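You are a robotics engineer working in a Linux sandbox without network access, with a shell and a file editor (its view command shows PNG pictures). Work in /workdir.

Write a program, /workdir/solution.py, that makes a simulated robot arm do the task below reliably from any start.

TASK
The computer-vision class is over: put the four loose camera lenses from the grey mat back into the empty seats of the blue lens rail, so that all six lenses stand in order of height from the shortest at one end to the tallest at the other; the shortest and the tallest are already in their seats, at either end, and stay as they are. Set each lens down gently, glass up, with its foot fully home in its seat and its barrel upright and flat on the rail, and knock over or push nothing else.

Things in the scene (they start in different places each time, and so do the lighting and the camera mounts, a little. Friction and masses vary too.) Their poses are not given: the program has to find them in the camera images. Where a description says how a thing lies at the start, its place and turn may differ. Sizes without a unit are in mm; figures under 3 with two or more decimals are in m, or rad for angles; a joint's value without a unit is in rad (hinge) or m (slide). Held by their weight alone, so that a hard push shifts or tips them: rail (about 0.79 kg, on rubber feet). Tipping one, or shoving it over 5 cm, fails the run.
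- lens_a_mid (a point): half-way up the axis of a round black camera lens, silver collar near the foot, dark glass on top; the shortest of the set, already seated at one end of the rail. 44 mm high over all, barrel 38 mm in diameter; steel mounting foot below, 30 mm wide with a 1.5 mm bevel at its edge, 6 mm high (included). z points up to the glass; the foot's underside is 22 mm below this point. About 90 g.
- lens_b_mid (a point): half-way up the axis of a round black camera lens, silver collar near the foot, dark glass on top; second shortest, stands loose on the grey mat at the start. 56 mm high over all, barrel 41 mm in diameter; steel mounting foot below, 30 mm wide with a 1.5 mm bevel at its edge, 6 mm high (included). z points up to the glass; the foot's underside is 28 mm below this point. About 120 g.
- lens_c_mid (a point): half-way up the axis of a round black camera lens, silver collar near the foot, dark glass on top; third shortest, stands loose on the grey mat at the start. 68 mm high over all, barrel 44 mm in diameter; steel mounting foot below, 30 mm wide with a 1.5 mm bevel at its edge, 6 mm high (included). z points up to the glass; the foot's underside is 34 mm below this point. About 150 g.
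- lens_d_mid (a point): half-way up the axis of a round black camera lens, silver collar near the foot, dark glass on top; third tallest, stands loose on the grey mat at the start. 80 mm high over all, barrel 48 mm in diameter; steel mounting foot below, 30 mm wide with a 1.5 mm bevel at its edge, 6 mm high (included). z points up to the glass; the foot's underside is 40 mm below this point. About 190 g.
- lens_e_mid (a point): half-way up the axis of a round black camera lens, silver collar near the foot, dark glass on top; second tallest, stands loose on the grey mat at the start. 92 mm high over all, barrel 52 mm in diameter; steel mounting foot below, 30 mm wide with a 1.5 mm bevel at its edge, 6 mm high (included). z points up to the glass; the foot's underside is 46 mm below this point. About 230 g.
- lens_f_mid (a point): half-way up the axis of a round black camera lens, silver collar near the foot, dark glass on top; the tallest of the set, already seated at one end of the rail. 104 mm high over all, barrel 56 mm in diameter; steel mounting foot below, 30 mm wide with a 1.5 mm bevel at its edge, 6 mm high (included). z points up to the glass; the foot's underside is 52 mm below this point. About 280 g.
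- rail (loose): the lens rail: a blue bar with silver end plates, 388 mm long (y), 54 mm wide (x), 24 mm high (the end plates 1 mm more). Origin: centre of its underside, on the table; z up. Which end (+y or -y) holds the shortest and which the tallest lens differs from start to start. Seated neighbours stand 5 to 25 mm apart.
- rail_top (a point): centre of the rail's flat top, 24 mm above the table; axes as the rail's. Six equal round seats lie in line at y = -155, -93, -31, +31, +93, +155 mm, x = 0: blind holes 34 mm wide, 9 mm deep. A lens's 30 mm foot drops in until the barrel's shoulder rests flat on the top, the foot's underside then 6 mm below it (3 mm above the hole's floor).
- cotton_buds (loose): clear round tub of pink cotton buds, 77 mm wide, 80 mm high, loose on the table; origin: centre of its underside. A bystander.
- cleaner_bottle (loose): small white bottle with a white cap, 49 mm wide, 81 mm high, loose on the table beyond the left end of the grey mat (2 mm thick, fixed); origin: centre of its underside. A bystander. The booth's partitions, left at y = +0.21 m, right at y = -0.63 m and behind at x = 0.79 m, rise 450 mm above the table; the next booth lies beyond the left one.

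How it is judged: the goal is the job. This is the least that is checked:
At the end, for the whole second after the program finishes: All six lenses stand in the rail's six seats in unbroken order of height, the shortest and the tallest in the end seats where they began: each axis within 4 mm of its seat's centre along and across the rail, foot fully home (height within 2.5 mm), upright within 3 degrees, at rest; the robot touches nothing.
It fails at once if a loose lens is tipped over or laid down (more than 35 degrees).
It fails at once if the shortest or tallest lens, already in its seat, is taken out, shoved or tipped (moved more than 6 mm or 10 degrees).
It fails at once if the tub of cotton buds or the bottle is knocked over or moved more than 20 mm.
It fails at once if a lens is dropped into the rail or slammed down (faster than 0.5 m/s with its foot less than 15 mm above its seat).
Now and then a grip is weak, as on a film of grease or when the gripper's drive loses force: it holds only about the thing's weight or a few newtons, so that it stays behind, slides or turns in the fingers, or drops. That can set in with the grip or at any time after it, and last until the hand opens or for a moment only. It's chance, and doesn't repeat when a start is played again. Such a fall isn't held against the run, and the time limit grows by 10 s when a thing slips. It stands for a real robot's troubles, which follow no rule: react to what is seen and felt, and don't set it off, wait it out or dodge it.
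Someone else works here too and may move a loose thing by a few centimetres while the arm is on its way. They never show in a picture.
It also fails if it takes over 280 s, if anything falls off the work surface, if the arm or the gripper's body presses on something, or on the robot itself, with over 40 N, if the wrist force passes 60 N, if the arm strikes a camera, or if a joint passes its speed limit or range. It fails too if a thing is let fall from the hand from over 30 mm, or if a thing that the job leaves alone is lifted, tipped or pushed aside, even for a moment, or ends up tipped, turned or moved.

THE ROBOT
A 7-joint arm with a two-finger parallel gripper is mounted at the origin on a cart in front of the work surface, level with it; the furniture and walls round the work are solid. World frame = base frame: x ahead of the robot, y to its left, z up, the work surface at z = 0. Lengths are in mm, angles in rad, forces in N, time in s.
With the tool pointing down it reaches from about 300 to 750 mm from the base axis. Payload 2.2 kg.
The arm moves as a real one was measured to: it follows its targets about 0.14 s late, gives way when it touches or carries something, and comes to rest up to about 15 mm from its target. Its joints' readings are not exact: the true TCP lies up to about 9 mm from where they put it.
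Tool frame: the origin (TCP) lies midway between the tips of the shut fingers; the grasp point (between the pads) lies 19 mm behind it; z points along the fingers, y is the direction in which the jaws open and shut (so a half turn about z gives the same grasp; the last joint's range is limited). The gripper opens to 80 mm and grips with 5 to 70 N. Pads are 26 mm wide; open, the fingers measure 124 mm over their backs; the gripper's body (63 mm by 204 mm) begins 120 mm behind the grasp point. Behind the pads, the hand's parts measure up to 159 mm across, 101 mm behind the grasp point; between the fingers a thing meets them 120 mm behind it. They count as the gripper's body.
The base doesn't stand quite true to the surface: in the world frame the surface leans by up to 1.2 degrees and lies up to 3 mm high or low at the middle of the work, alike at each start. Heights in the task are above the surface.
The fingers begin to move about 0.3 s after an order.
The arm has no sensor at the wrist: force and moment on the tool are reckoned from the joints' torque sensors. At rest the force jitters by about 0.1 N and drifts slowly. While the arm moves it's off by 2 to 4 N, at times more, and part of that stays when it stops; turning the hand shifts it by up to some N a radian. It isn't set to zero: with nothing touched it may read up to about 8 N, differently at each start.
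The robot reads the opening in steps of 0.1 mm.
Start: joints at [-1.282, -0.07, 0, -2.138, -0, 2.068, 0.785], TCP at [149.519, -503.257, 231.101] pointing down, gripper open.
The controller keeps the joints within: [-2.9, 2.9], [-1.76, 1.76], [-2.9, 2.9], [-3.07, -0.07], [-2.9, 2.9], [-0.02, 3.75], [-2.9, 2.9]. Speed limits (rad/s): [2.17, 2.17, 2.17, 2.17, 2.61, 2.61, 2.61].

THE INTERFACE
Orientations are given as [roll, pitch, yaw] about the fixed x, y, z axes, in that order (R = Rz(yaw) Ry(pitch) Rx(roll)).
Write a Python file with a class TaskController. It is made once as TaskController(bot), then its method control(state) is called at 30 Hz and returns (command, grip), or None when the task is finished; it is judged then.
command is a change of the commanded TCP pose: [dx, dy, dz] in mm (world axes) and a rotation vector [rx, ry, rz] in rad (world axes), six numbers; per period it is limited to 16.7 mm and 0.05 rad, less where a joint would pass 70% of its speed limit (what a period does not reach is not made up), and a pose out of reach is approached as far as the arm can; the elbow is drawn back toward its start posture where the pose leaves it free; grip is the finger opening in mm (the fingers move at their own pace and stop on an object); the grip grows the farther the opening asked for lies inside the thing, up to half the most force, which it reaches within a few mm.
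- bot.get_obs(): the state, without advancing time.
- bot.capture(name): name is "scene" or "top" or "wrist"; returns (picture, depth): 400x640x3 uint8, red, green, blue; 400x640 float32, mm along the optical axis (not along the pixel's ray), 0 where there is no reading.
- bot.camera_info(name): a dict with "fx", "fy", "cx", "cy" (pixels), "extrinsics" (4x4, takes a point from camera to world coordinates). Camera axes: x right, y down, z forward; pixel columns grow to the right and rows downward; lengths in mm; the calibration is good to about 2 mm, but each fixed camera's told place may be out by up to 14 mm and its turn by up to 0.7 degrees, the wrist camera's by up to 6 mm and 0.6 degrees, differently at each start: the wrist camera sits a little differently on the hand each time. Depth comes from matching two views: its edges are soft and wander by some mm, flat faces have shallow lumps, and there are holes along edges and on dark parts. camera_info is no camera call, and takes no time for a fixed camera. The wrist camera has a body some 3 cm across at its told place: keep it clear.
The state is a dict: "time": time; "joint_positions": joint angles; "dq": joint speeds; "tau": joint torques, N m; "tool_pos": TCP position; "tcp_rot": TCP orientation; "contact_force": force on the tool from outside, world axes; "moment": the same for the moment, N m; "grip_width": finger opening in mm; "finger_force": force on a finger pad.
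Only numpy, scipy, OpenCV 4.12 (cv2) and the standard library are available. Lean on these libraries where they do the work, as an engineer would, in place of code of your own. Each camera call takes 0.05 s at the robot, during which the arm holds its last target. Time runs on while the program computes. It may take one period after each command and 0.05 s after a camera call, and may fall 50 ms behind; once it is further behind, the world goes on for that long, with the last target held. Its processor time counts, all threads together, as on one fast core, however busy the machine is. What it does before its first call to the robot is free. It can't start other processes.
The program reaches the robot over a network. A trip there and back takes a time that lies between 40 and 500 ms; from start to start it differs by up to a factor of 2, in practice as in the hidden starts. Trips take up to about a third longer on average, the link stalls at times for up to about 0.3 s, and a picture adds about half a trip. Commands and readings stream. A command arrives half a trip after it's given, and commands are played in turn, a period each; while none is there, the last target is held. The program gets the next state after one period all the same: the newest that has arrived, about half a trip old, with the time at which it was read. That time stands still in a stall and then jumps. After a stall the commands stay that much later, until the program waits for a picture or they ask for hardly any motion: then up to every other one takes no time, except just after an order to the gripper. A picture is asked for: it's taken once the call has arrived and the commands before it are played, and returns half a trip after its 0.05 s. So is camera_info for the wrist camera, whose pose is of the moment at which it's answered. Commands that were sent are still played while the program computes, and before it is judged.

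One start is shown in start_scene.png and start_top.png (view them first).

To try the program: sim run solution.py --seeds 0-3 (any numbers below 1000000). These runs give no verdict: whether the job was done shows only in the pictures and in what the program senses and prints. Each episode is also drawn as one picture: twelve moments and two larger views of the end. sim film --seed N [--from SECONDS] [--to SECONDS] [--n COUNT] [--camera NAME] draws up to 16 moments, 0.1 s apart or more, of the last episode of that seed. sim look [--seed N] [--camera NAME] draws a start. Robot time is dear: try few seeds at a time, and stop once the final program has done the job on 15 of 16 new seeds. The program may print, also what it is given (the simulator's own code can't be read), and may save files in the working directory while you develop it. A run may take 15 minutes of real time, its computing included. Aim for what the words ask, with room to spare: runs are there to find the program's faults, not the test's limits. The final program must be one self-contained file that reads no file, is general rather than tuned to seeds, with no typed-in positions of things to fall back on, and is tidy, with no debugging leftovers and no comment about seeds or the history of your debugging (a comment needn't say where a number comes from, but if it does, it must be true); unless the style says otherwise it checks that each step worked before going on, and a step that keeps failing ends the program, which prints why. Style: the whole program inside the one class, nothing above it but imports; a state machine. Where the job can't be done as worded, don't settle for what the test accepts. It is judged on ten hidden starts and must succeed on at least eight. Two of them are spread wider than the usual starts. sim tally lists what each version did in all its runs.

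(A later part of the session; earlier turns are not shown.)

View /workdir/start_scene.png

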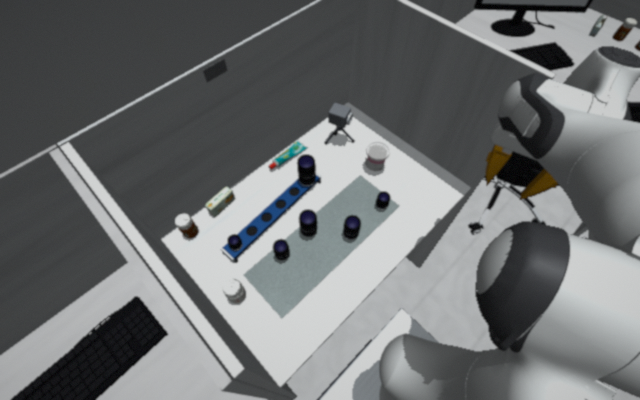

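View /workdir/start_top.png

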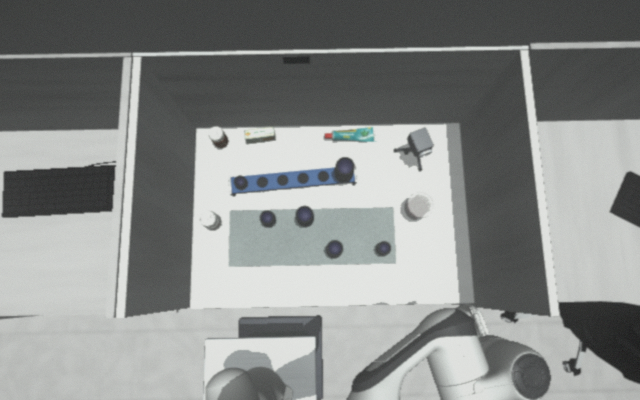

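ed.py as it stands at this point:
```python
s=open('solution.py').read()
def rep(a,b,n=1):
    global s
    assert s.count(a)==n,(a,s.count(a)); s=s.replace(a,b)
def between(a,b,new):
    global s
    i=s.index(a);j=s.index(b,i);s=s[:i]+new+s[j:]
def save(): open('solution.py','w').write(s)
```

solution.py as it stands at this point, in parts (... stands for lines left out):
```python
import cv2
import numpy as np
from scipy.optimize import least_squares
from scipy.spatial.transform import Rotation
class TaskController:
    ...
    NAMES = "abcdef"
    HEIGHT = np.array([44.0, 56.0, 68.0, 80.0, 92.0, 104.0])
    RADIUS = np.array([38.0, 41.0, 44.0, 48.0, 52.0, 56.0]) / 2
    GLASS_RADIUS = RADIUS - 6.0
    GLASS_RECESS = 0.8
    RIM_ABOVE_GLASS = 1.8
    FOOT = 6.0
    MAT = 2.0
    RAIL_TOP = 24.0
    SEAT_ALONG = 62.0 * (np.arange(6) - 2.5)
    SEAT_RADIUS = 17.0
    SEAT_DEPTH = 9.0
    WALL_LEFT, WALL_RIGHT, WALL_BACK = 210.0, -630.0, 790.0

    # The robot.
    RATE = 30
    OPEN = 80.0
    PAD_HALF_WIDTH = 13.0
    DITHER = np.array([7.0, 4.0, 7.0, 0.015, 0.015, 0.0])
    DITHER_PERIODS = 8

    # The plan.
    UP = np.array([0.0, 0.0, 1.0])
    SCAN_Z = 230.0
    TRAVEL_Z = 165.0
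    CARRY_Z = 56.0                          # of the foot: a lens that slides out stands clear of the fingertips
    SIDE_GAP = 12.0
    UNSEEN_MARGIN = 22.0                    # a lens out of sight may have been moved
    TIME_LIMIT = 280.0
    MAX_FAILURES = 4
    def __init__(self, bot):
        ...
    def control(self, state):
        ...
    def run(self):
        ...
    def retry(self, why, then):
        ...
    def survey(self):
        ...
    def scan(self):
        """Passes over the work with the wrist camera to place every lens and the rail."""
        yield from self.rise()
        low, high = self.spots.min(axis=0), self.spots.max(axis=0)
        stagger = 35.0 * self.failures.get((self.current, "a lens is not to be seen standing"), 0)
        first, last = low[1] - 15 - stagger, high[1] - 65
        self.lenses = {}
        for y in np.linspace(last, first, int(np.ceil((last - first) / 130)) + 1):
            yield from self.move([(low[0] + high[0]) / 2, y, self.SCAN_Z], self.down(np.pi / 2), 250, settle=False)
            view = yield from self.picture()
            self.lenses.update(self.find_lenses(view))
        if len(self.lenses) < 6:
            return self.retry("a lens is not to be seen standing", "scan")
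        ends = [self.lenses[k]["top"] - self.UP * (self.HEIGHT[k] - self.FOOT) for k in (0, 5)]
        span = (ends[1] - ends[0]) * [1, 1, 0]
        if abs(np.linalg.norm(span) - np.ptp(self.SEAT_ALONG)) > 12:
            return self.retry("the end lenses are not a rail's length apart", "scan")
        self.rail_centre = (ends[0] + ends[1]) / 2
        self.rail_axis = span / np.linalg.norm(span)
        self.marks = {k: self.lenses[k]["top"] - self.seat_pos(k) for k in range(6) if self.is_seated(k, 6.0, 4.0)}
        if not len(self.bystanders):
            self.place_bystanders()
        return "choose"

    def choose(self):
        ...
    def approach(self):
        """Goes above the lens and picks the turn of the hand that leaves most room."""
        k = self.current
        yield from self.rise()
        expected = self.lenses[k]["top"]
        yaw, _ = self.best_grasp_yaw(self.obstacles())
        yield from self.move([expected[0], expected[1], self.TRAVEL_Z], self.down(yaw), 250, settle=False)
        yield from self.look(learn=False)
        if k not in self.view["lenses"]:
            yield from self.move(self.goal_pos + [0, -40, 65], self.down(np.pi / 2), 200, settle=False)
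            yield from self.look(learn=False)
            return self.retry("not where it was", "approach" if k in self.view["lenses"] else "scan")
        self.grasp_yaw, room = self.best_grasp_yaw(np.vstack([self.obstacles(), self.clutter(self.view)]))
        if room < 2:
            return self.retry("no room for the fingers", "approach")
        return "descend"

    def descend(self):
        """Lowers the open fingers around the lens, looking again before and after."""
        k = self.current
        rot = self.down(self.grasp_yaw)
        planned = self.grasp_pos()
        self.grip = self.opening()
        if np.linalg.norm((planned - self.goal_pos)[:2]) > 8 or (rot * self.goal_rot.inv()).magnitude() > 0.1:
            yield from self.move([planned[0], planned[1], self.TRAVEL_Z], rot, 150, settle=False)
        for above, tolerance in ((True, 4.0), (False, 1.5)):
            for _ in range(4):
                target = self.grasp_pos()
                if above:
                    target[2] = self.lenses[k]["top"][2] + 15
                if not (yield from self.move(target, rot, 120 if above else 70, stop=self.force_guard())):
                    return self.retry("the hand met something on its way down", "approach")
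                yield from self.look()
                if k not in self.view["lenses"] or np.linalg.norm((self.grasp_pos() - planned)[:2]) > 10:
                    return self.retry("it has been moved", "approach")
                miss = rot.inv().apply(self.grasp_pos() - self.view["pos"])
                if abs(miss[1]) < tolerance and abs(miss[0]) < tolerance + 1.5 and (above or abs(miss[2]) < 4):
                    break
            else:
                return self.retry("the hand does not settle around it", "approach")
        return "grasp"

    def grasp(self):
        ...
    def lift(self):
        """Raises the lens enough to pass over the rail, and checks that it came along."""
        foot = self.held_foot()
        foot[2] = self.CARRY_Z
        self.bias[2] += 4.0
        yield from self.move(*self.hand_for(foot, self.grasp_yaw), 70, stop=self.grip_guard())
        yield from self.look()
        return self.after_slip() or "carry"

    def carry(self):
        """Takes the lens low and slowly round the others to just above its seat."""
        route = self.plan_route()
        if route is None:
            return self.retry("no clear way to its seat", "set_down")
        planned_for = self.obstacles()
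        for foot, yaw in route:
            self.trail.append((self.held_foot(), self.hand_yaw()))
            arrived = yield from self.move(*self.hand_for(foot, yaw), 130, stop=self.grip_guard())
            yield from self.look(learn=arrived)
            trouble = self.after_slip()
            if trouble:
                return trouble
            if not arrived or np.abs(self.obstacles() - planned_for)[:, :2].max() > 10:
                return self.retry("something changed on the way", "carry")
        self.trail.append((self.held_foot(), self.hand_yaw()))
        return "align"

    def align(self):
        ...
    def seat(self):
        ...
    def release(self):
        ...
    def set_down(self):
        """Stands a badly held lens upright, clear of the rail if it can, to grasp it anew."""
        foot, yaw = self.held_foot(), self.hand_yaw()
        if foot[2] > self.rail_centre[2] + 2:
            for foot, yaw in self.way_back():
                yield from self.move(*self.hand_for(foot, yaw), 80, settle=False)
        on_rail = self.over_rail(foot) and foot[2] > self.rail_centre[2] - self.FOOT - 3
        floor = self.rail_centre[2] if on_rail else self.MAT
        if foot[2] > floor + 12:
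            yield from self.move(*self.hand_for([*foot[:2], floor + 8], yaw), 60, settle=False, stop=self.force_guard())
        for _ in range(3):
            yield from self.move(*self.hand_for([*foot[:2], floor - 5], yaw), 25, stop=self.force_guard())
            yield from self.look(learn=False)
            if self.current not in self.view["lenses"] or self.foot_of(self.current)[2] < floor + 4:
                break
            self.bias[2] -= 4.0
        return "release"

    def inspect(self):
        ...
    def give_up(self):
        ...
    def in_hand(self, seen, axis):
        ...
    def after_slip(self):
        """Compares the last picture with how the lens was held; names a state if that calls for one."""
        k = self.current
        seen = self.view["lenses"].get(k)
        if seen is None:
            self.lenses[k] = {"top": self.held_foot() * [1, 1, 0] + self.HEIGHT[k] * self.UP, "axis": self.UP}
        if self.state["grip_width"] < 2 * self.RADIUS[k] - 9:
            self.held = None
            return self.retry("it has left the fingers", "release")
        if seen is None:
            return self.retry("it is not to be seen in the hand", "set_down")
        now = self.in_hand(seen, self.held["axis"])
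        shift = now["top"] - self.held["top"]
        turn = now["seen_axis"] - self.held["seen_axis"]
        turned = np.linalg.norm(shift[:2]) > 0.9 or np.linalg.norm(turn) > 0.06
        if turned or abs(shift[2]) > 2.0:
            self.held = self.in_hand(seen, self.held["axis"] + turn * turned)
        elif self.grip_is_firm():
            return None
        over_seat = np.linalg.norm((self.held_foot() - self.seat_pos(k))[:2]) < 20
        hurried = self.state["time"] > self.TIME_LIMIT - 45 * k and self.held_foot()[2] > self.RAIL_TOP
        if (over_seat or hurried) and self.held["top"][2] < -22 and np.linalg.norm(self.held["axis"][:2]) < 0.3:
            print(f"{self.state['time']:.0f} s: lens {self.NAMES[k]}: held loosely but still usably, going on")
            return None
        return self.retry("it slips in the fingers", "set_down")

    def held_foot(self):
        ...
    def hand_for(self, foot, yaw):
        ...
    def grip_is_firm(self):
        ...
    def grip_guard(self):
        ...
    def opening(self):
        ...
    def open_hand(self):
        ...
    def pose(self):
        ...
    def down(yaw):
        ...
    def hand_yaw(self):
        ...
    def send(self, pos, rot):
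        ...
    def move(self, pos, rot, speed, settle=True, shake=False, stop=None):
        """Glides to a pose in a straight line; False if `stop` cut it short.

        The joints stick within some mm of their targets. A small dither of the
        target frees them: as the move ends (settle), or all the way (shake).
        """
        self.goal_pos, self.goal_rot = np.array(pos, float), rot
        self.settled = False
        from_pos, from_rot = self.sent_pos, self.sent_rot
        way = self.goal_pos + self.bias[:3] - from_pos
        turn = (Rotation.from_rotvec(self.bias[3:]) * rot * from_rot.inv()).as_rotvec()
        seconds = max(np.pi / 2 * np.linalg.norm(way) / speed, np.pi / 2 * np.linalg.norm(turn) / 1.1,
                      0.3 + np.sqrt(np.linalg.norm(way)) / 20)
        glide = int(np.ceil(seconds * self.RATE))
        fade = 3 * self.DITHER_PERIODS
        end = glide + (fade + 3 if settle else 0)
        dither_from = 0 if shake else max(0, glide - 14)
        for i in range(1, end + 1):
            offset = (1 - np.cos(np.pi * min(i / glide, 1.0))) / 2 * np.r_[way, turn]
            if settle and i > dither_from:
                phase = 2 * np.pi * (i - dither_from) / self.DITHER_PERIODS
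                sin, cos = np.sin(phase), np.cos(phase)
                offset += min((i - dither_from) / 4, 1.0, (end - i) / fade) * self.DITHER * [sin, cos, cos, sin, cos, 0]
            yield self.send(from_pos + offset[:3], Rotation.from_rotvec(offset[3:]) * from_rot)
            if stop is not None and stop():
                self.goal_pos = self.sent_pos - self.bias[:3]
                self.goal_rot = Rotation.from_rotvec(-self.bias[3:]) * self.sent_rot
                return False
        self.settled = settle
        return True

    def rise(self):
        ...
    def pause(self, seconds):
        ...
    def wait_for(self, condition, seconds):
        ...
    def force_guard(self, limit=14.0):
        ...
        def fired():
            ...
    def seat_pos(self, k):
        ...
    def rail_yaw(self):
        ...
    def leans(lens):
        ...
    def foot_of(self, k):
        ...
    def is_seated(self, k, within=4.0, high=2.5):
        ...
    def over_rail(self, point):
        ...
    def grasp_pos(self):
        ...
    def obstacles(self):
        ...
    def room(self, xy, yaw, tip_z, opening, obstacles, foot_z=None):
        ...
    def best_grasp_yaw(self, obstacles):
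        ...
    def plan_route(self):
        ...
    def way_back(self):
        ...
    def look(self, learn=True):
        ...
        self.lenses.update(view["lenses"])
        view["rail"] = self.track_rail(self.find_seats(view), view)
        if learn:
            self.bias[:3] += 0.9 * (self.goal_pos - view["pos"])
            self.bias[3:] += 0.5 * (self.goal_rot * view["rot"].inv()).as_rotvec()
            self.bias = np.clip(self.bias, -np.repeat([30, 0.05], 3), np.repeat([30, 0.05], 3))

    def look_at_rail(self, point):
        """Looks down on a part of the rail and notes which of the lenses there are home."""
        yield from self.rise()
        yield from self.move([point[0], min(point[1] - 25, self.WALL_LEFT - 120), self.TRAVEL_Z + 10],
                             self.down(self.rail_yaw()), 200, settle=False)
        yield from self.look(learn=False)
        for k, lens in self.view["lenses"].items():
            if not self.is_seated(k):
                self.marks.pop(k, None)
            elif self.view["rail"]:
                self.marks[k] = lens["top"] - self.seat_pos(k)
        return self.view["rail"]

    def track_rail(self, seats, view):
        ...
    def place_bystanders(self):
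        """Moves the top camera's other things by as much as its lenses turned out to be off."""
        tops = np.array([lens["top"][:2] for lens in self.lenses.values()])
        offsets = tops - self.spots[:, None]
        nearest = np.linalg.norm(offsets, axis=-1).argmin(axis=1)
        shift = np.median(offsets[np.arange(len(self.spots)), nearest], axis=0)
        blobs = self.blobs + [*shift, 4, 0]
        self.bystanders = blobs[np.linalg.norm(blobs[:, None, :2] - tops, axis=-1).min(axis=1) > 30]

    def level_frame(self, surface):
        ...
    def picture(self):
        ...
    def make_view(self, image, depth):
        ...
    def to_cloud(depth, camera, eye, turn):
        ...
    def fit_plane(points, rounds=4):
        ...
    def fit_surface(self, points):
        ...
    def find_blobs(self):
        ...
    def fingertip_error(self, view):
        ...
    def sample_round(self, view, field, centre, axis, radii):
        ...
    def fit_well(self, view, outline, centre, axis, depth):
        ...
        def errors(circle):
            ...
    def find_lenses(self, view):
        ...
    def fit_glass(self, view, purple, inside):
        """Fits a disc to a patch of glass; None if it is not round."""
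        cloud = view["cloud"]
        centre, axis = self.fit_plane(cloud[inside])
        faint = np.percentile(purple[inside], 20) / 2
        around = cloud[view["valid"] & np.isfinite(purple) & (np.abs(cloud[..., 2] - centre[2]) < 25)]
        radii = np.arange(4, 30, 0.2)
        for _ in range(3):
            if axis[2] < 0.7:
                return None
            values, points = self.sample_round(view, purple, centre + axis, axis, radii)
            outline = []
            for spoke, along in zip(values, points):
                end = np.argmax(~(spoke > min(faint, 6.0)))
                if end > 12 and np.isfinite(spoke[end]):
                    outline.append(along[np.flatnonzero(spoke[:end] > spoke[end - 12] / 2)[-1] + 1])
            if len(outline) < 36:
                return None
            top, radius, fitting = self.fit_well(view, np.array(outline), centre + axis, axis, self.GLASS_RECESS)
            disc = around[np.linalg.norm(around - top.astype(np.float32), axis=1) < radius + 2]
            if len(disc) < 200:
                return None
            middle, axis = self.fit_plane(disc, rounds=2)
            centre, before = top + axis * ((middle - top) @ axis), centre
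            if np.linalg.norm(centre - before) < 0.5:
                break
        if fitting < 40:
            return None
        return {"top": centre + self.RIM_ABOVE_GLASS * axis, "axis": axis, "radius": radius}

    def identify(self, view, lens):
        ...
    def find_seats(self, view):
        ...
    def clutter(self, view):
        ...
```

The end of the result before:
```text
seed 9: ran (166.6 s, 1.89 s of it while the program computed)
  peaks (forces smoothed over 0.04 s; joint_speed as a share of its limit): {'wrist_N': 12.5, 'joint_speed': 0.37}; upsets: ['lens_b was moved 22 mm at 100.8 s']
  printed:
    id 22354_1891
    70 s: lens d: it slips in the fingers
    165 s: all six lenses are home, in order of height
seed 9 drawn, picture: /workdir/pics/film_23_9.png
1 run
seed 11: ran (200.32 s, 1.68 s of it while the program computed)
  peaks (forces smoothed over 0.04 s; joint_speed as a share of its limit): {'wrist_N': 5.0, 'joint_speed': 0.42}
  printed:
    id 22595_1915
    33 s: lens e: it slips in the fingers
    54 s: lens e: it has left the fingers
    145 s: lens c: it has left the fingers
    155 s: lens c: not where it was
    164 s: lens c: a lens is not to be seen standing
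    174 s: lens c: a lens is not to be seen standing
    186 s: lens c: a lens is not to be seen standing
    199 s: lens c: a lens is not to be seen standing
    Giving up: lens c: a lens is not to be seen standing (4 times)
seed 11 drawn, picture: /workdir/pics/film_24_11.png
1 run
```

```bash
cd /workdir; awk '($1>28&&$1<62)||($1>140&&$1<156)' d/r22595_1915.txt | cut -c1-210; echo; awk '($1>66&&$1<104)' d/r22354_1891.txt | cut -c1-210; T=$(grep INJECT d/r22595_1915.txt | tail -1 | cut -d' ' -f1); sim film --seed 11 --from $(python3 -c "print($T+0.6)") --to $(python3 -c "print($T+2.3)") --n 16 --camera wrist
```

```text
28.1   err [-0.  -0.3  0.8] [-0.  -0.   0.1] L 4 S 0 drail [0. 0. 0.] tool [  1.2  -1.  -43.9] ax [-0.6  0.1] w76.0 f0 b [0.4 1.6 0.3]
28.1 == grasp 4
30.2   err [-0.  -0.3  0.8] [-0.  -0.   0.1] L 4 S 0 drail [0. 0. 0.] tool [  1.3  -0.9 -44. ] ax [-0.6 -0.1] w49.9 f17 b [0.4 1.6 0.3]
30.2 == lift 4
32.5   err [-0.2 -2.4 -4.5] [-0.9  0.2 -0.3] L 4 S 0 drail [0. 0. 0.] tool [  1.2  -1.  -41.9] ax [-0.6 -0.3] miss [-180.2  138.4   26.2] w49.0 f35 b [0.6 3.7 8.4]
32.5 RETRY it slips in the fingers set_down
32.5 == set_down 4
36.2   err [0.3 2.5 6.4] [ 0.3  0.1 -0.3] L 4 S 0 drail [0. 0. 0.] tool [  1.2  -1.  -41.9] ax [-0.6 -0.3] miss [-180.   141.2  -20.5] w49.0 f35 b [0.6 3.7 8.4]
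36.2 == release 4
38.9 == approach 4
40.4   err [ 4.  -0.1  1.9] [ 0.  -0.2 -0.1] L 41 S 0 drail [0. 0. 0.] tool [-1.5 -2.  71.1] ax [-0.7  0.2] w80.0 f0 b [0.6 3.7 8.4]
40.4 == descend 4
42.8   err [0.5 1.9 6.4] [ 0.2 -0.  -0.2] L 41 S 0 drail [0. 0. 0.] tool [-1.2 -1.1 21.5] ax [-0.6  0.1] w76.0 f0 b [0.1 2.1 2.6]
46.1   err [-0.5  1.   2.5] [ 0.2 -0.1 -0.2] L 4 S 0 drail [0. 0. 0.] tool [  0.3  -0.5 -42.4] ax [-0.4  0.3] w76.0 f0 b [0.5 1.2 0.4]
46.1 == grasp 4
48.1   err [-0.5  1.   2.5] [ 0.2 -0.1 -0.2] L 4 S 0 drail [0. 0. 0.] tool [  0.3  -0.9 -42.4] ax [-0.4 -0. ] w49.0 f35 b [0.5 1.2 0.4]
48.1 == lift 4
51.2   err [ 1.4  0.6 -5.5] [ 0.1  0.7 -0.1] L 4 S 0 drail [0. 0. 0.] tool [  0.3  -0.9 -42.3] ax [-0.3 -0.1] miss [-179.1  142.5   26.6] w49.0 f35 b [-0.8  0.7  9.4]
51.2 == carry 4
51.2 route [468.3  50.   50.5] [(array([ 588.3, -105.4,   56. ]), 82), (array([ 645.5, -105.4,   56. ]), 82)]
51.7 INJECT drop
53.6   err [-3.6  1.8  7.4] [-0.2 -0.8 -0.5] L 4 S 1 drail [-0.7  2.8  1.9] tool [ 41.9 -45.8  15.3] ax [-0.8  1.2] miss [-126.4   70.3   35. ] w38.0 f0 b [-0.8  0.7  9.4]
53.6 RETRY it has left the fingers release
53.6 == release 4
56.0 == approach 4
58.0   err [ 4.3 -1.3  4.5] [-0.1  0.4  1.1] L 4 S 0 drail [0. 0. 0.] tool [ 1.5 -4.  74.1] ax [-0.6 -0.4] w80.0 f0 b [-0.8  0.7  9.4]
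58.0 == descend 4
60.6   err [-1.  -1.2  7.5] [ 0.1 -0.3  0.6] L 4 S 0 drail [0. 0. 0.] tool [ 2.  -0.2 22.6] ax [-0.3  0.1] w76.0 f0 b [0.1 1.7 2.7]
141.8   err [ 2.6 -1.1 -3.8] [ 0.3  0.1 -0.2] L 2 S 1 drail [ 0.   0.  -0.1] tool [  0.2  -0.9 -43.1] ax [-0.2  0.2] miss [-148.7 -131.6   29.7] w40.9 f35 b [-2.7 -1.9  8.6]
141.8 == carry 2
141.8 route [ 477.3 -345.4   52.2] [(array([ 625.3, -218.7,   56. ]), 82)]
142.5 INJECT drop
144.7   err [-5.3  1.9  7.3] [ 0.6 -1.   0.8] L  S 2 drail [ 1.  -0.5  0.1]  miss [-53.4 -42.3  39.6] w30.0 f0 b [-2.7 -1.9  8.6]
144.7 RETRY it has left the fingers release
144.7 == release 2
147.2 == approach 2
150.8   err [-2.4 -5.3  4.7] [-0.7 -0.3  1.3] L 430 S 2 drail [-0.6 -1.7 -0.3]  w80.0 f0 b [-2.7 -1.9  8.6]
154.7   err [1.1 2.4 1.2] [ 0.4 -0.7 -0.6] L 0 S 2 drail [ 1.7 -0.2  0.3]  w80.0 f0 b [-2.7 -1.9  8.6]
154.7 RETRY not where it was scan
154.7 == scan 2

67.3   err [-0.3 -2.2 -0.5] [ 0.2 -0.1  0.9] L 43 S 2 drail [-0.3 -0.2 -0.2] tool [  0.8  -0.1 -42.8] ax [-1.1  0.1] miss [ 0.6 -9.4 31.4] w44.9 f35 b [ 3.3 -0.5  5.5]
67.3 == align 3
67.3 INJECT drop
69.7   err [ 0.6 -3.4 10.7] [0.1 0.  0.4] L 43 S 1 drail [ 0.1  0.1 -0.4] tool [ 15.   -0.3 -21.7] ax [12.  -0.6] miss [ 0.4 -3.4 17. ] w43.0 f35 b [ 2.7  2.6 -4.1]
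69.7 RETRY it slips in the fingers set_down
69.7 == set_down 3
72.2   err [-3.5  0.9  3.9] [-1.1  0.4 -0.7] L 43 S 1 drail [-0.7  0.1 -0.3] tool [ 15.3  -0.2 -21.6] ax [12.6 -0.1] miss [-2.2 -8.  -0.9] w43.0 f35 b [ 2.7  2.6 -4.1]
72.2 == release 3
74.5 == approach 3
75.9   err [  8.7   4.7 -10. ] [ 0.9  0.2 -0.3] L 43 S 2 drail [ 1.1 -2.   0.4] tool [ 9.5 -3.4 55.1] ax [13.3  4. ] w80.0 f0 b [ 2.7  2.6 -4.1]
75.9 == descend 3
78.7   err [ 2.8  2.8 -7.4] [ 0.2 -0.2  0.2] L 43 S 2 drail [-0.1  1.7  0.1] tool [ 4.5 -1.1  7.6] ax [12.5  4.3] w72.0 f0 b [0.2 0.1 2.6]
81.5   err [-0.5 -0.3  1.2] [-0.1 -0.1  0.1] L 43 S 1 drail [-0.4  0.2 -0.3] tool [  6.2   2.1 -43. ] ax [12.1  4.1] w72.0 f0 b [0.6 0.4 1.6]
81.5 == grasp 3
83.2   err [-0.5 -0.3  1.2] [-0.1 -0.1  0.1] L 43 S 0 drail [-0.  -0.1  0.3] tool [  6.2   0.9 -43. ] ax [12.1  2.9] w45.3 f34 b [0.6 0.4 1.6]
83.2 == lift 3
85.7   err [ 1.4 -0.4 -4.5] [-1.   0.6 -0.7] L 43 S 0 drail [-0.1 -0.5 -0.2] tool [  6.2   0.9 -42.9] ax [12.2  3. ] miss [-1.3 -7.2 27.8] w45.3 f34 b [-0.6  0.8  9.6]
85.7 == carry 3
85.7 route [624.7 -83.   51.6] [(array([626.7, -84.7,  56. ]), 95)]
87.7   err [-0.3  0.3 -0.3] [-0.4  0.3 -0.4] L 43 S 0 drail [ 0. -0. -0.] tool [  6.2   0.9 -42.9] ax [12.   2.8] miss [ 0.3 -8.8 32.1] w45.3 f34 b [-0.3  0.5  9.8]
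87.7 == align 3
90.1   err [-2.6  0.3  3.8] [-0.2  0.  -0.1] L 43 S 1 drail [-0.3  0.9 -0.3] tool [  6.2   0.9 -42.9] ax [12.1  2.8] miss [-2.3 -0.7 10.1] w45.3 f34 b [2.  0.2 6.4]
92.1   err [-0.8  0.2  0.9] [-0.  -0.1  0. ] L 43 S 1 drail [-0.  -0.1 -0.2] tool [  6.2   0.9 -42.9] ax [12.   2.8] miss [-0.7  0.3  7.1] w45.3 f34 b [2.7 0.  5.5]
92.1 == seat 3
95.1   err [0.8 0.  4.7] [ 0.1 -0.  -0. ] L 43 S 0 drail [-0.1 -0.6  0.2] tool [  6.2   1.  -43. ] ax [11.8  3.1] miss [ 0.9  0.8 -6.5] w45.3 f35 b [2.7 0.  5.5]
95.1 == release 3
97.5 == choose 3
97.5 INJECT rail
99.3   err [2.9 3.2 0.1] [ 1.6 -1.1  0.7] L 430 S 2 drail [-17.5 -24.6   0.7] 4:[ 0.1 -1.9 -0.4] 3:[ 1.2 -0.9 -0.6] 0:[-0.4  2.2 -0.4] w80.0 f0 b [2.7 0.  5.5]
99.3 == approach 2
102.1   err [ 5.6 -2.7  0.7] [ 0.1  0.7 -0.3] L 012 S 0 drail [-3.5 -2.  -0.1] tool [ 3.4 -5.2 96.4] ax [-0.3 -0.6] w80.0 f0 b [2.7 0.  5.5]
102.1 == descend 2
picture: /workdir/pics/part_1_11.png
```

View /workdir/pics/part_1_11.png

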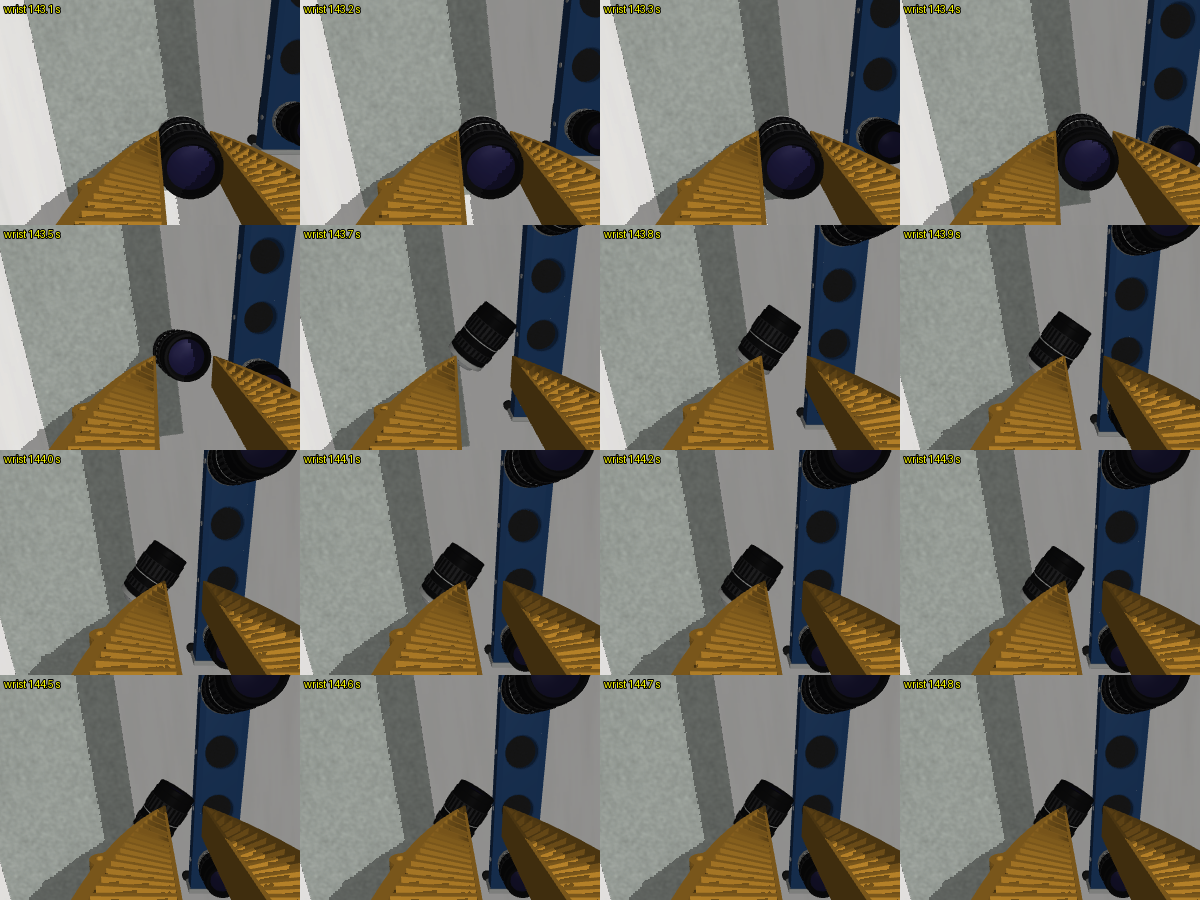

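```bash
cd /workdir; python3 - <<'E'
from ed import *
rep("self.hand_for(foot, yaw), 130, stop","self.hand_for(foot, yaw), 105, stop")
rep('''        if turned or abs(shift[2]) > 2.0:
            self.held = self.in_hand(seen, self.held["axis"] + turn * turned)
        elif self.grip_is_firm():
            return None
''','''        if turned or abs(shift[2]) > 1.5:
            self.held = self.in_hand(seen, self.held["axis"] + turn * turned)
        if self.grip_is_firm() and not turned and abs(shift[2]) < 3.5 and self.held["top"][2] < -30:
            return None
''')
rep('''        dither_from = 0 if shake''','''        reach = np.linalg.norm(self.goal_pos[:2])
        dither = self.DITHER * np.sqrt(np.clip((800 - reach) / 120, 0.25, 1.0))     # a stretched elbow turns more per mm
        dither_from = 0 if shake''')
rep("(end - i) / fade) * self.DITHER *","(end - i) / fade) * dither *")
between("        if learn:\n","    def look_at_rail",'''        error = np.r_[self.goal_pos - view["pos"], (self.goal_rot * view["rot"].inv()).as_rotvec()]
        if learn:
            sticking = np.repeat([8.0, 0.025], 3) * (not self.settled)
            self.bias += np.repeat([0.9, 0.5], 3) * (error - np.clip(error, -sticking, sticking))

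''')
rep("""250, settle=False)
        yield from self.look(learn=False)""","""250, settle=False)
        yield from self.look()""")
rep("""200, settle=False)
            yield from self.look(learn=False)""","""200, settle=False)
            yield from self.look()""")
between('        yield from self.move([point[0], min(point[1] - 25','        for k, lens in self.view["lenses"].items():\n            if not','''        spot = np.minimum(point[:2] - [0, 25], [self.WALL_BACK - 135, self.WALL_LEFT - 120])
        spot[0] = min(spot[0], np.sqrt(self.EASY_REACH ** 2 - spot[1] ** 2))
        yield from self.move([*spot, self.TRAVEL_Z + 10], self.down(self.rail_yaw()), 200, settle=False)
        yield from self.look()
''')
rep("    PAD_HALF_WIDTH = 13.0\n","    EASY_REACH = 720.0\n    PAD_HALF_WIDTH = 13.0\n")
rep("first, last = low[1] - 15 - stagger, high[1] - 65","first, last = max(low[1] - 15 - stagger, self.WALL_RIGHT + 170), min(high[1] - 65 + stagger, self.WALL_LEFT - 120)")
rep("axis=-1).min(axis=1) > 30]","axis=-1).min(axis=1) > 45]")
rep("            yield from self.look(learn=arrived)","            yield from self.look()")
rep("""            self.bias[2] -= 4.0
""","""            sink += 5.0
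""")
rep("        for _ in range(3):\n            yield from self.move(*self.hand_for([*foot[:2], floor - 5], yaw)","        for press in (5.0, 10.0, 15.0):\n            yield from self.move(*self.hand_for([*foot[:2], floor - press], yaw)")
rep("            sink += 5.0\n","")
save()
E
(cat solution.py; cat <<'E'
Base=TaskController
class TaskController(Base):
    def run(s):
        s.origin=np.zeros(3)
        yield from s.move([450,-180,230],s.down(np.pi/2),300)
        for P in ([665,-335,175],[675,-100,175],[360,0,175]):
            P=np.array(P,float)
            for d,sp,sh in (([-80,20,26],105,0),([0,10,26],105,0),([0,0,0],50,0),([0,0,0],50,0),([0,0,0],50,0),([0,0,-17],20,1)):
                yield from s.move(P+d,s.down(np.pi/2),sp,shake=sh);yield from s.pause(0.8)
                p,r=s.pose();e=np.r_[s.goal_pos-p,(s.goal_rot*r.inv()).as_rotvec()];s.bias+=np.repeat([.9,.5],3)*e;print(P+d,-e[:3].round(1),s.bias[:3].round(1))
E
) > p4.py; sim run p4.py --seeds 11
```

```text
seed 11: ran (62.95 s)
  peaks (forces smoothed over 0.04 s; joint_speed as a share of its limit): {'wrist_N': 2.05, 'joint_speed': 0.29}
  printed:
    [ 585. -315.  201.] [-0.7  4.  -2. ] [ 0.7 -3.6  1.8]
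    [ 665. -325.  201.] [-1.6 -0.9 -0.6] [ 2.1 -2.8  2.3]
    [ 665. -335.  175.] [ 1.4 -0.3 -0.1] [ 0.9 -2.5  2.4]
    [ 665. -335.  175.] [ 1.5 -1.2 -1.2] [-0.5 -1.4  3.5]
    [ 665. -335.  175.] [ 1.3 -1.5 -2. ] [-1.7 -0.1  5.3]
    [ 665. -335.  158.] [-0.  -0.4  0.3] [-1.6  0.3  5. ]
    [595. -80. 201.] [ 2.6  0.  -2. ] [-4.   0.3  6.8]
    [675. -90. 201.] [-6.5  1.1  4.6] [ 1.8 -0.7  2.7]
    [ 675. -100.  175.] [0.4 0.4 1. ] [ 1.5 -1.1  1.8]
    [ 675. -100.  175.] [ 0.7 -0.2 -0.9] [ 0.8 -0.9  2.7]
    [ 675. -100.  175.] [ 0.9 -0.3 -0.9] [-0.  -0.6  3.5]
    [ 675. -100.  158.] [-0.7 -0.4  0.3] [ 0.6 -0.3  3.2]
    [280.  20. 201.] [ 2.2 -5.3 -1. ] [-1.3  4.5  4.1]
    [360.  10. 201.] [-3.6  4.2  2.6] [2.  0.7 1.8]
    [360.   0. 175.] [0.3 2.1 0.6] [ 1.7 -1.2  1.3]
    [360.   0. 175.] [ 0.   1.8 -0. ] [ 1.6 -2.8  1.3]
    [360.   0. 175.] [ 0.1  1.1 -0.2] [ 1.6 -3.8  1.4]
    [360.   0. 158.] [-0.2 -0.1  0.5] [ 1.7 -3.7  0.9]
seed 11 drawn, picture: /workdir/pics/film_25_11.png
1 run
```

```bash
cd /workdir; sed -n 1,480p solution.py; awk 'length>120{print FILENAME": "FNR": "length}' solution.py
```

```text
import cv2
import numpy as np
from scipy.optimize import least_squares
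from scipy.spatial.transform import Rotation


class TaskController:
    """Puts the four loose lenses into the rail, tallest first.

    A state machine: each state is a generator that yields one command a period
    and returns the name of the next state. The top camera tells where to look;
    all measuring is done with the wrist camera, in a frame levelled on the work
    surface. Lenses and their seats are numbered 0 (shortest) to 5 (tallest).
    Lengths are in mm.
    """

    # The things.
    NAMES = "abcdef"
    HEIGHT = np.array([44.0, 56.0, 68.0, 80.0, 92.0, 104.0])
    RADIUS = np.array([38.0, 41.0, 44.0, 48.0, 52.0, 56.0]) / 2
    GLASS_RADIUS = RADIUS - 6.0
    GLASS_RECESS = 0.8
    RIM_ABOVE_GLASS = 1.8
    FOOT = 6.0
    MAT = 2.0
    RAIL_TOP = 24.0
    SEAT_ALONG = 62.0 * (np.arange(6) - 2.5)
    SEAT_RADIUS = 17.0
    SEAT_DEPTH = 9.0
    WALL_LEFT, WALL_RIGHT, WALL_BACK = 210.0, -630.0, 790.0

    # The robot.
    RATE = 30
    OPEN = 80.0
    EASY_REACH = 720.0
    PAD_HALF_WIDTH = 13.0
    DITHER = np.array([7.0, 4.0, 7.0, 0.015, 0.015, 0.0])
    DITHER_PERIODS = 8

    # The plan.
    UP = np.array([0.0, 0.0, 1.0])
    SCAN_Z = 230.0
    TRAVEL_Z = 165.0
    CARRY_Z = 56.0                          # of the foot: a lens that slides out stands clear of the fingertips
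    SIDE_GAP = 12.0
    UNSEEN_MARGIN = 22.0                    # a lens out of sight may have been moved
    TIME_LIMIT = 280.0
    MAX_FAILURES = 4

    def __init__(self, bot):
        self.bot = bot
        self.state = bot.get_obs()
        self.level = Rotation.identity()    # turns the surface frame into the world frame
        self.origin = np.zeros(3)
        self.mount = None                   # wrist camera in the tool frame
        self.wrist = None                   # its intrinsics
        self.sent_pos, self.sent_rot = self.pose()
        self.goal_pos, self.goal_rot = self.pose()
        self.bias = np.zeros(6)             # what must be added to a goal for the arm to get there
        self.grip = self.OPEN
        self.settled = True

        self.spots = None                   # lenses as the top camera saw them
        self.blobs = None                   # everything else it saw: x, y, radius, height
        self.bystanders = np.zeros((0, 4))
        self.lenses = {}                    # number -> centre of its top, axis
        self.rail_centre = None
        self.rail_axis = None               # points from seat 0 to seat 5
        self.marks = {}                     # seated lens -> its top, relative to its seat
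        self.view = None
        self.current = None                 # the lens being worked on
        self.grasp_yaw = None
        self.held = None                    # that lens in the tool frame
        self.trail = []                     # where it has been carried: foot, yaw
        self.failures = {}
        self.reason = ""
        self.steps = self.run()

    def control(self, state):
        self.state = state
        command = next(self.steps, None)
        return None if command is None else (command, self.grip)

    # ------------------------------------------------------------------ states

    def run(self):
        states = {
            "survey": self.survey, "scan": self.scan, "choose": self.choose,
            "approach": self.approach, "descend": self.descend, "grasp": self.grasp,
            "lift": self.lift, "carry": self.carry, "align": self.align,
            "seat": self.seat, "release": self.release, "set_down": self.set_down,
            "inspect": self.inspect, "give_up": self.give_up,
        }
        name = "survey"
        while name != "done":
            name = yield from states[name]()

    def retry(self, why, then):
        """Counts a failure; returns the state to go on with."""
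        key = (self.current, why)
        self.failures[key] = self.failures.get(key, 0) + 1
        what = why if self.current is None else f"lens {self.NAMES[self.current]}: {why}"
        print(f"{self.state['time']:.0f} s: {what}")
        if self.failures[key] < self.MAX_FAILURES:
            return then
        self.reason = f"{what} ({self.MAX_FAILURES} times)"
        return "give_up"

    def survey(self):
        """Finds roughly where things stand, and calibrates the wrist camera."""
        self.spots, self.blobs = self.find_blobs()
        if len(self.spots) < 4:
            yield from self.pause(0.3)
            return self.retry("the top camera shows too few lenses", "survey")
        self.wrist = self.bot.camera_info("wrist")
        pos, rot = self.pose()
        told = np.asarray(self.wrist["extrinsics"])
        self.mount = (rot.inv().apply(told[:3, 3] - pos), rot.inv() * Rotation.from_matrix(told[:3, :3]))
        middle = (self.spots.min(axis=0) + self.spots.max(axis=0)) / 2
        yield from self.move([middle[0], middle[1] - 30, self.SCAN_Z], self.down(np.pi / 2), 300)
        view = yield from self.picture()
        shift = self.fingertip_error(view)
        if shift is None:
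            return self.retry("the wrist camera does not show the fingertips", "survey")
        self.mount = (self.mount[0] - shift, self.mount[1])
        self.level_frame(self.fit_surface(view["cloud"][view["valid"]] - view["rot"].apply(shift)))
        return "scan"

    def scan(self):
        """Passes over the work with the wrist camera to place every lens and the rail."""
        yield from self.rise()
        low, high = self.spots.min(axis=0), self.spots.max(axis=0)
        stagger = 35.0 * self.failures.get((self.current, "a lens is not to be seen standing"), 0)
        first, last = max(low[1] - 15 - stagger, self.WALL_RIGHT + 170), min(high[1] - 65 + stagger, self.WALL_LEFT - 120)
        self.lenses = {}
        for y in np.linspace(last, first, int(np.ceil((last - first) / 130)) + 1):
            yield from self.move([(low[0] + high[0]) / 2, y, self.SCAN_Z], self.down(np.pi / 2), 250, settle=False)
            view = yield from self.picture()
            self.lenses.update(self.find_lenses(view))
        if len(self.lenses) < 6:
            return self.retry("a lens is not to be seen standing", "scan")
        ends = [self.lenses[k]["top"] - self.UP * (self.HEIGHT[k] - self.FOOT) for k in (0, 5)]
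        span = (ends[1] - ends[0]) * [1, 1, 0]
        if abs(np.linalg.norm(span) - np.ptp(self.SEAT_ALONG)) > 12:
            return self.retry("the end lenses are not a rail's length apart", "scan")
        self.rail_centre = (ends[0] + ends[1]) / 2
        self.rail_axis = span / np.linalg.norm(span)
        self.marks = {k: self.lenses[k]["top"] - self.seat_pos(k) for k in range(6) if self.is_seated(k, 6.0, 4.0)}
        if not len(self.bystanders):
            self.place_bystanders()
        return "choose"

    def choose(self):
        """Takes the tallest lens that is still loose, and has a close look at its seat."""
        loose = [k for k in range(1, 5) if k not in self.marks]
        if not loose:
            return "inspect"
        self.current = k = loose[-1]
        self.trail = []
        seen = yield from self.look_at_rail((self.seat_pos(k) + self.seat_pos(k + 1)) / 2)
        if k + 1 not in self.marks:
            return self.retry("its taller neighbour is not home", "choose" if k < 4 else "scan")
        if not seen:
            return self.retry("the rail is not where it was", "scan")
        return "choose" if k in self.marks else "approach"

    def approach(self):
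        """Goes above the lens and picks the turn of the hand that leaves most room."""
        k = self.current
        yield from self.rise()
        expected = self.lenses[k]["top"]
        yaw, _ = self.best_grasp_yaw(self.obstacles())
        yield from self.move([expected[0], expected[1], self.TRAVEL_Z], self.down(yaw), 250, settle=False)
        yield from self.look()
        if k not in self.view["lenses"]:
            yield from self.move(self.goal_pos + [0, -40, 65], self.down(np.pi / 2), 200, settle=False)
            yield from self.look()
            return self.retry("not where it was", "approach" if k in self.view["lenses"] else "scan")
        self.grasp_yaw, room = self.best_grasp_yaw(np.vstack([self.obstacles(), self.clutter(self.view)]))
        if room < 2:
            return self.retry("no room for the fingers", "approach")
        return "descend"

    def descend(self):
        """Lowers the open fingers around the lens, looking again before and after."""
        k = self.current
        rot = self.down(self.grasp_yaw)
        planned = self.grasp_pos()
        self.grip = self.opening()
        if np.linalg.norm((planned - self.goal_pos)[:2]) > 8 or (rot * self.goal_rot.inv()).magnitude() > 0.1:
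            yield from self.move([planned[0], planned[1], self.TRAVEL_Z], rot, 150, settle=False)
        for above, tolerance in ((True, 4.0), (False, 1.5)):
            for _ in range(4):
                target = self.grasp_pos()
                if above:
                    target[2] = self.lenses[k]["top"][2] + 15
                if not (yield from self.move(target, rot, 120 if above else 70, stop=self.force_guard())):
                    return self.retry("the hand met something on its way down", "approach")
                yield from self.look()
                if k not in self.view["lenses"] or np.linalg.norm((self.grasp_pos() - planned)[:2]) > 10:
                    return self.retry("it has been moved", "approach")
                miss = rot.inv().apply(self.grasp_pos() - self.view["pos"])
                if abs(miss[1]) < tolerance and abs(miss[0]) < tolerance + 1.5 and (above or abs(miss[2]) < 4):
                    break
            else:
                return self.retry("the hand does not settle around it", "approach")
        return "grasp"

    def grasp(self):
        """Closes the fingers and notes how the lens sits between them."""
        k = self.current
        standing = self.lenses[k]
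        self.grip = 2 * self.RADIUS[k] - 14
        yield from self.wait_for(lambda: self.state["finger_force"] > 25, 2.2)
        yield from self.look(learn=False)
        seen = self.view["lenses"].get(k)
        if seen is None or not self.grip_is_firm():
            yield from self.open_hand()
            in_place = seen is not None and np.linalg.norm(seen["top"] - standing["top"]) < 4
            return self.retry("the grip is not firm", "grasp" if in_place else "approach")
        axis = seen["axis"]
        if not self.leans(standing) and not self.leans(seen):
            axis = self.fit_surface(self.view["cloud"][self.view["valid"]])[1]
        self.held = self.in_hand(seen, self.view["rot"].inv().apply(axis))
        if not self.over_rail(seen["top"]):
            self.trail = []
        return "lift"

    def lift(self):
        """Raises the lens enough to pass over the rail, and checks that it came along."""
        foot = self.held_foot()
        foot[2] = self.CARRY_Z
        self.bias[2] += 4.0
        yield from self.move(*self.hand_for(foot, self.grasp_yaw), 70, stop=self.grip_guard())
        yield from self.look()
        return self.after_slip() or "carry"

    def carry(self):
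        """Takes the lens low and slowly round the others to just above its seat."""
        route = self.plan_route()
        if route is None:
            return self.retry("no clear way to its seat", "set_down")
        planned_for = self.obstacles()
        for foot, yaw in route:
            self.trail.append((self.held_foot(), self.hand_yaw()))
            arrived = yield from self.move(*self.hand_for(foot, yaw), 105, stop=self.grip_guard())
            yield from self.look()
            trouble = self.after_slip()
            if trouble:
                return trouble
            if not arrived or np.abs(self.obstacles() - planned_for)[:, :2].max() > 10:
                return self.retry("something changed on the way", "carry")
        self.trail.append((self.held_foot(), self.hand_yaw()))
        return "align"

    def align(self):
        """Brings the foot over the middle of the seat, a few mm above the rail."""
        k = self.current
        for attempt in range(6):
            yield from self.move(*self.hand_for(self.seat_pos(k) + 6 * self.UP, self.rail_yaw()), 50)
            yield from self.look()
            if k in self.view["lenses"] and self.is_seated(k):
                return "release"
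            trouble = self.after_slip()
            if trouble:
                return trouble
            miss = self.held_foot() - self.seat_pos(k)
            if self.view["rail"] and np.linalg.norm(miss[:2]) < 0.9 + 0.25 * attempt and miss[2] < 11:
                return "seat"
        return self.retry("the foot does not come over the seat", "align")

    def seat(self):
        """Lowers the foot into the seat and presses lightly until it is seen to be home."""
        k = self.current
        for press in (5.0, 10.0):
            target = self.goal_pos.copy()
            drop = self.held_foot()[2] - (self.seat_pos(k)[2] - self.FOOT)
            target[2] = self.view["pos"][2] - drop - press
            yield from self.move(target, self.goal_rot, 20, shake=True, stop=self.force_guard())
            yield from self.look(learn=False)
            if k not in self.view["lenses"]:
                break
            if self.is_seated(k, within=3.5, high=1.8):
                return "release"
        yield from self.move(self.view["pos"] + 10 * self.UP, self.goal_rot, 30)
        yield from self.look()
        why = "the foot did not go home"
        return self.after_slip() or self.retry(why, "set_down" if self.failures.get((k, why)) == 1 else "align")

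    def release(self):
        """Eases off, opens the fingers and checks from above how the lens stands."""
        k = self.current
        yield from self.move(self.view["pos"], self.goal_rot, 30, settle=False)
        if not (yield from self.open_hand()):
            return self.retry("the fingers do not open", "release")
        yield from self.rise()
        if self.is_seated(k):
            self.marks[k] = self.lenses[k]["top"] - self.seat_pos(k)
            return "choose"
        return "approach"

    def set_down(self):
        """Stands a badly held lens upright, clear of the rail if it can, to grasp it anew."""
        foot, yaw = self.held_foot(), self.hand_yaw()
        if foot[2] > self.rail_centre[2] + 2:
            for foot, yaw in self.way_back():
                yield from self.move(*self.hand_for(foot, yaw), 80, settle=False)
        on_rail = self.over_rail(foot) and foot[2] > self.rail_centre[2] - self.FOOT - 3
        floor = self.rail_centre[2] if on_rail else self.MAT
        if foot[2] > floor + 12:
            yield from self.move(*self.hand_for([*foot[:2], floor + 8], yaw), 60, settle=False, stop=self.force_guard())
        for press in (5.0, 10.0, 15.0):
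            yield from self.move(*self.hand_for([*foot[:2], floor - press], yaw), 25, stop=self.force_guard())
            yield from self.look(learn=False)
            if self.current not in self.view["lenses"] or self.foot_of(self.current)[2] < floor + 4:
                break
        return "release"

    def inspect(self):
        """Looks along the whole rail once more."""
        self.current = None
        unseen = set(range(6))
        for k in sorted((0, 2, 4), key=lambda k: abs(self.seat_pos(k)[1] - self.goal_pos[1])):
            if {k, k + 1} & unseen:
                yield from self.look_at_rail((self.seat_pos(k) + self.seat_pos(k + 1)) / 2)
                unseen -= set(self.view["lenses"])
        if unseen or len(self.marks) < 6:
            return self.retry("not all lenses are seen to be home", "scan")
        print(f"{self.state['time']:.0f} s: all six lenses are home, in order of height")
        return "done"

    def give_up(self):
        """Leaves things standing and the hand clear, and says why."""
        if self.held is not None:
            yield from self.set_down()
        yield from self.open_hand()
        yield from self.rise()
        print("Giving up:", self.reason)
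        return "done"

    # -------------------------------------------------------- the lens in hand

    def in_hand(self, seen, axis):
        """The held lens in the tool frame, given its axis there."""
        to_tool = self.view["rot"].inv()
        top = to_tool.apply(seen["top"] - self.view["pos"])
        centred = np.array([1.0, abs(axis[1]) > 0.04, 1.0])     # a slight skew does not survive the pads
        axis = axis * centred / np.linalg.norm(axis * centred)
        return {"top": top, "axis": axis, "seen_axis": to_tool.apply(seen["axis"]),
                "foot": top * centred - axis * self.HEIGHT[self.current]}

    def after_slip(self):
        """Compares the last picture with how the lens was held; names a state if that calls for one."""
        k = self.current
        seen = self.view["lenses"].get(k)
        if seen is None:
            self.lenses[k] = {"top": self.held_foot() * [1, 1, 0] + self.HEIGHT[k] * self.UP, "axis": self.UP}
        if self.state["grip_width"] < 2 * self.RADIUS[k] - 9:
            self.held = None
            return self.retry("it has left the fingers", "release")
        if seen is None:
            return self.retry("it is not to be seen in the hand", "set_down")
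        now = self.in_hand(seen, self.held["axis"])
        shift = now["top"] - self.held["top"]
        turn = now["seen_axis"] - self.held["seen_axis"]
        turned = np.linalg.norm(shift[:2]) > 0.9 or np.linalg.norm(turn) > 0.06
        if turned or abs(shift[2]) > 1.5:
            self.held = self.in_hand(seen, self.held["axis"] + turn * turned)
        if self.grip_is_firm() and not turned and abs(shift[2]) < 3.5 and self.held["top"][2] < -30:
            return None
        over_seat = np.linalg.norm((self.held_foot() - self.seat_pos(k))[:2]) < 20
        hurried = self.state["time"] > self.TIME_LIMIT - 45 * k and self.held_foot()[2] > self.RAIL_TOP
        if (over_seat or hurried) and self.held["top"][2] < -22 and np.linalg.norm(self.held["axis"][:2]) < 0.3:
            print(f"{self.state['time']:.0f} s: lens {self.NAMES[k]}: held loosely but still usably, going on")
            return None
        return self.retry("it slips in the fingers", "set_down")

    def held_foot(self):
        pos, rot = self.pose()
        return pos + rot.apply(self.held["foot"])

    def hand_for(self, foot, yaw):
        """The tool pose that has the held lens upright with its foot at the given point."""
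        lean = Rotation.align_vectors([-self.UP], [self.held["axis"]])[0].as_rotvec()
        rot = self.down(yaw) * Rotation.from_rotvec(np.clip(lean, -0.5, 0.5))
        return np.asarray(foot) - rot.apply(self.held["foot"]), rot

    def grip_is_firm(self):
        width = self.state["grip_width"] - 2 * self.RADIUS[self.current]
        return self.state["finger_force"] > 15 and -6 < width < 3

    def grip_guard(self):
        """A test that fires when the grip changes from what it is now."""
        width, force = self.state["grip_width"], self.state["finger_force"]
        return lambda: abs(self.state["grip_width"] - width) > 0.8 or self.state["finger_force"] < 0.5 * force

    def opening(self):
        return min(self.OPEN, 2 * (self.RADIUS[self.current] + self.SIDE_GAP))

    def open_hand(self):
        self.held = None
        self.grip = self.OPEN if self.current is None else self.opening()
        return (yield from self.wait_for(lambda: self.state["grip_width"] > self.grip - 3, 3.0))

    # ------------------------------------------------------------------ motion

    def pose(self):
        """The TCP as the joints tell it, in the surface frame."""
        back = self.level.inv()
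        return back.apply(self.state["tool_pos"] - self.origin), back * Rotation.from_euler("xyz", self.state["tcp_rot"])

    @staticmethod
    def down(yaw):
        return Rotation.from_euler("xyz", [np.pi, 0.0, yaw])

    def hand_yaw(self):
        """The yaw the hand is sent to, within a half turn of the middle of the range in use."""
        x = self.goal_rot.apply([1.0, 0.0, 0.0])
        return np.pi / 2 + np.arctan2(-x[0], x[1])

    def send(self, pos, rot):
        step = np.r_[self.level.apply(pos - self.sent_pos), self.level.apply((rot * self.sent_rot.inv()).as_rotvec())]
        self.sent_pos, self.sent_rot = pos, rot
        return step

    def move(self, pos, rot, speed, settle=True, shake=False, stop=None):
        """Glides to a pose in a straight line; False if `stop` cut it short.

        The joints stick within some mm of their targets. A small dither of the
        target frees them: as the move ends (settle), or all the way (shake).
        """
        self.goal_pos, self.goal_rot = np.array(pos, float), rot
        self.settled = False
        from_pos, from_rot = self.sent_pos, self.sent_rot
        way = self.goal_pos + self.bias[:3] - from_pos
        turn = (Rotation.from_rotvec(self.bias[3:]) * rot * from_rot.inv()).as_rotvec()
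        seconds = max(np.pi / 2 * np.linalg.norm(way) / speed, np.pi / 2 * np.linalg.norm(turn) / 1.1,
                      0.3 + np.sqrt(np.linalg.norm(way)) / 20)
        glide = int(np.ceil(seconds * self.RATE))
        fade = 3 * self.DITHER_PERIODS
        end = glide + (fade + 3 if settle else 0)
        reach = np.linalg.norm(self.goal_pos[:2])
        dither = self.DITHER * np.sqrt(np.clip((800 - reach) / 120, 0.25, 1.0))     # a stretched elbow turns more per mm
        dither_from = 0 if shake else max(0, glide - 14)
        for i in range(1, end + 1):
            offset = (1 - np.cos(np.pi * min(i / glide, 1.0))) / 2 * np.r_[way, turn]
            if settle and i > dither_from:
                phase = 2 * np.pi * (i - dither_from) / self.DITHER_PERIODS
                sin, cos = np.sin(phase), np.cos(phase)
                offset += min((i - dither_from) / 4, 1.0, (end - i) / fade) * dither * [sin, cos, cos, sin, cos, 0]
            yield self.send(from_pos + offset[:3], Rotation.from_rotvec(offset[3:]) * from_rot)
            if stop is not None and stop():
                self.goal_pos = self.sent_pos - self.bias[:3]
                self.goal_rot = Rotation.from_rotvec(-self.bias[3:]) * self.sent_rot
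                return False
        self.settled = settle
        return True

    def rise(self):
        """Straight up until the fingertips clear everything on the table."""
        if self.goal_pos[2] < self.TRAVEL_Z - 10:
            yield from self.move([self.goal_pos[0], self.goal_pos[1], self.TRAVEL_Z], self.goal_rot, 170, settle=False)
        self.grip = self.OPEN

    def pause(self, seconds):
        for _ in range(round(seconds * self.RATE)):
            yield np.zeros(6)

    def wait_for(self, condition, seconds):
        for _ in range(round(seconds * self.RATE)):
            yield np.zeros(6)
            if condition():
                return True
        return False

    def force_guard(self, limit=14.0):
        """A test that fires when the smoothed force on the tool has changed by more than the limit."""
        recent = [self.state["contact_force"]] * 4
        before = recent[0]

solution.py: 134: 122
solution.py: 410: 121
solution.py: 443: 121
solution.py: 704: 123
solution.py: 739: 124
solution.py: 763: 122
solution.py: 767: 122
solution.py: 809: 127
solution.py: 883: 124
solution.py: 897: 126
```

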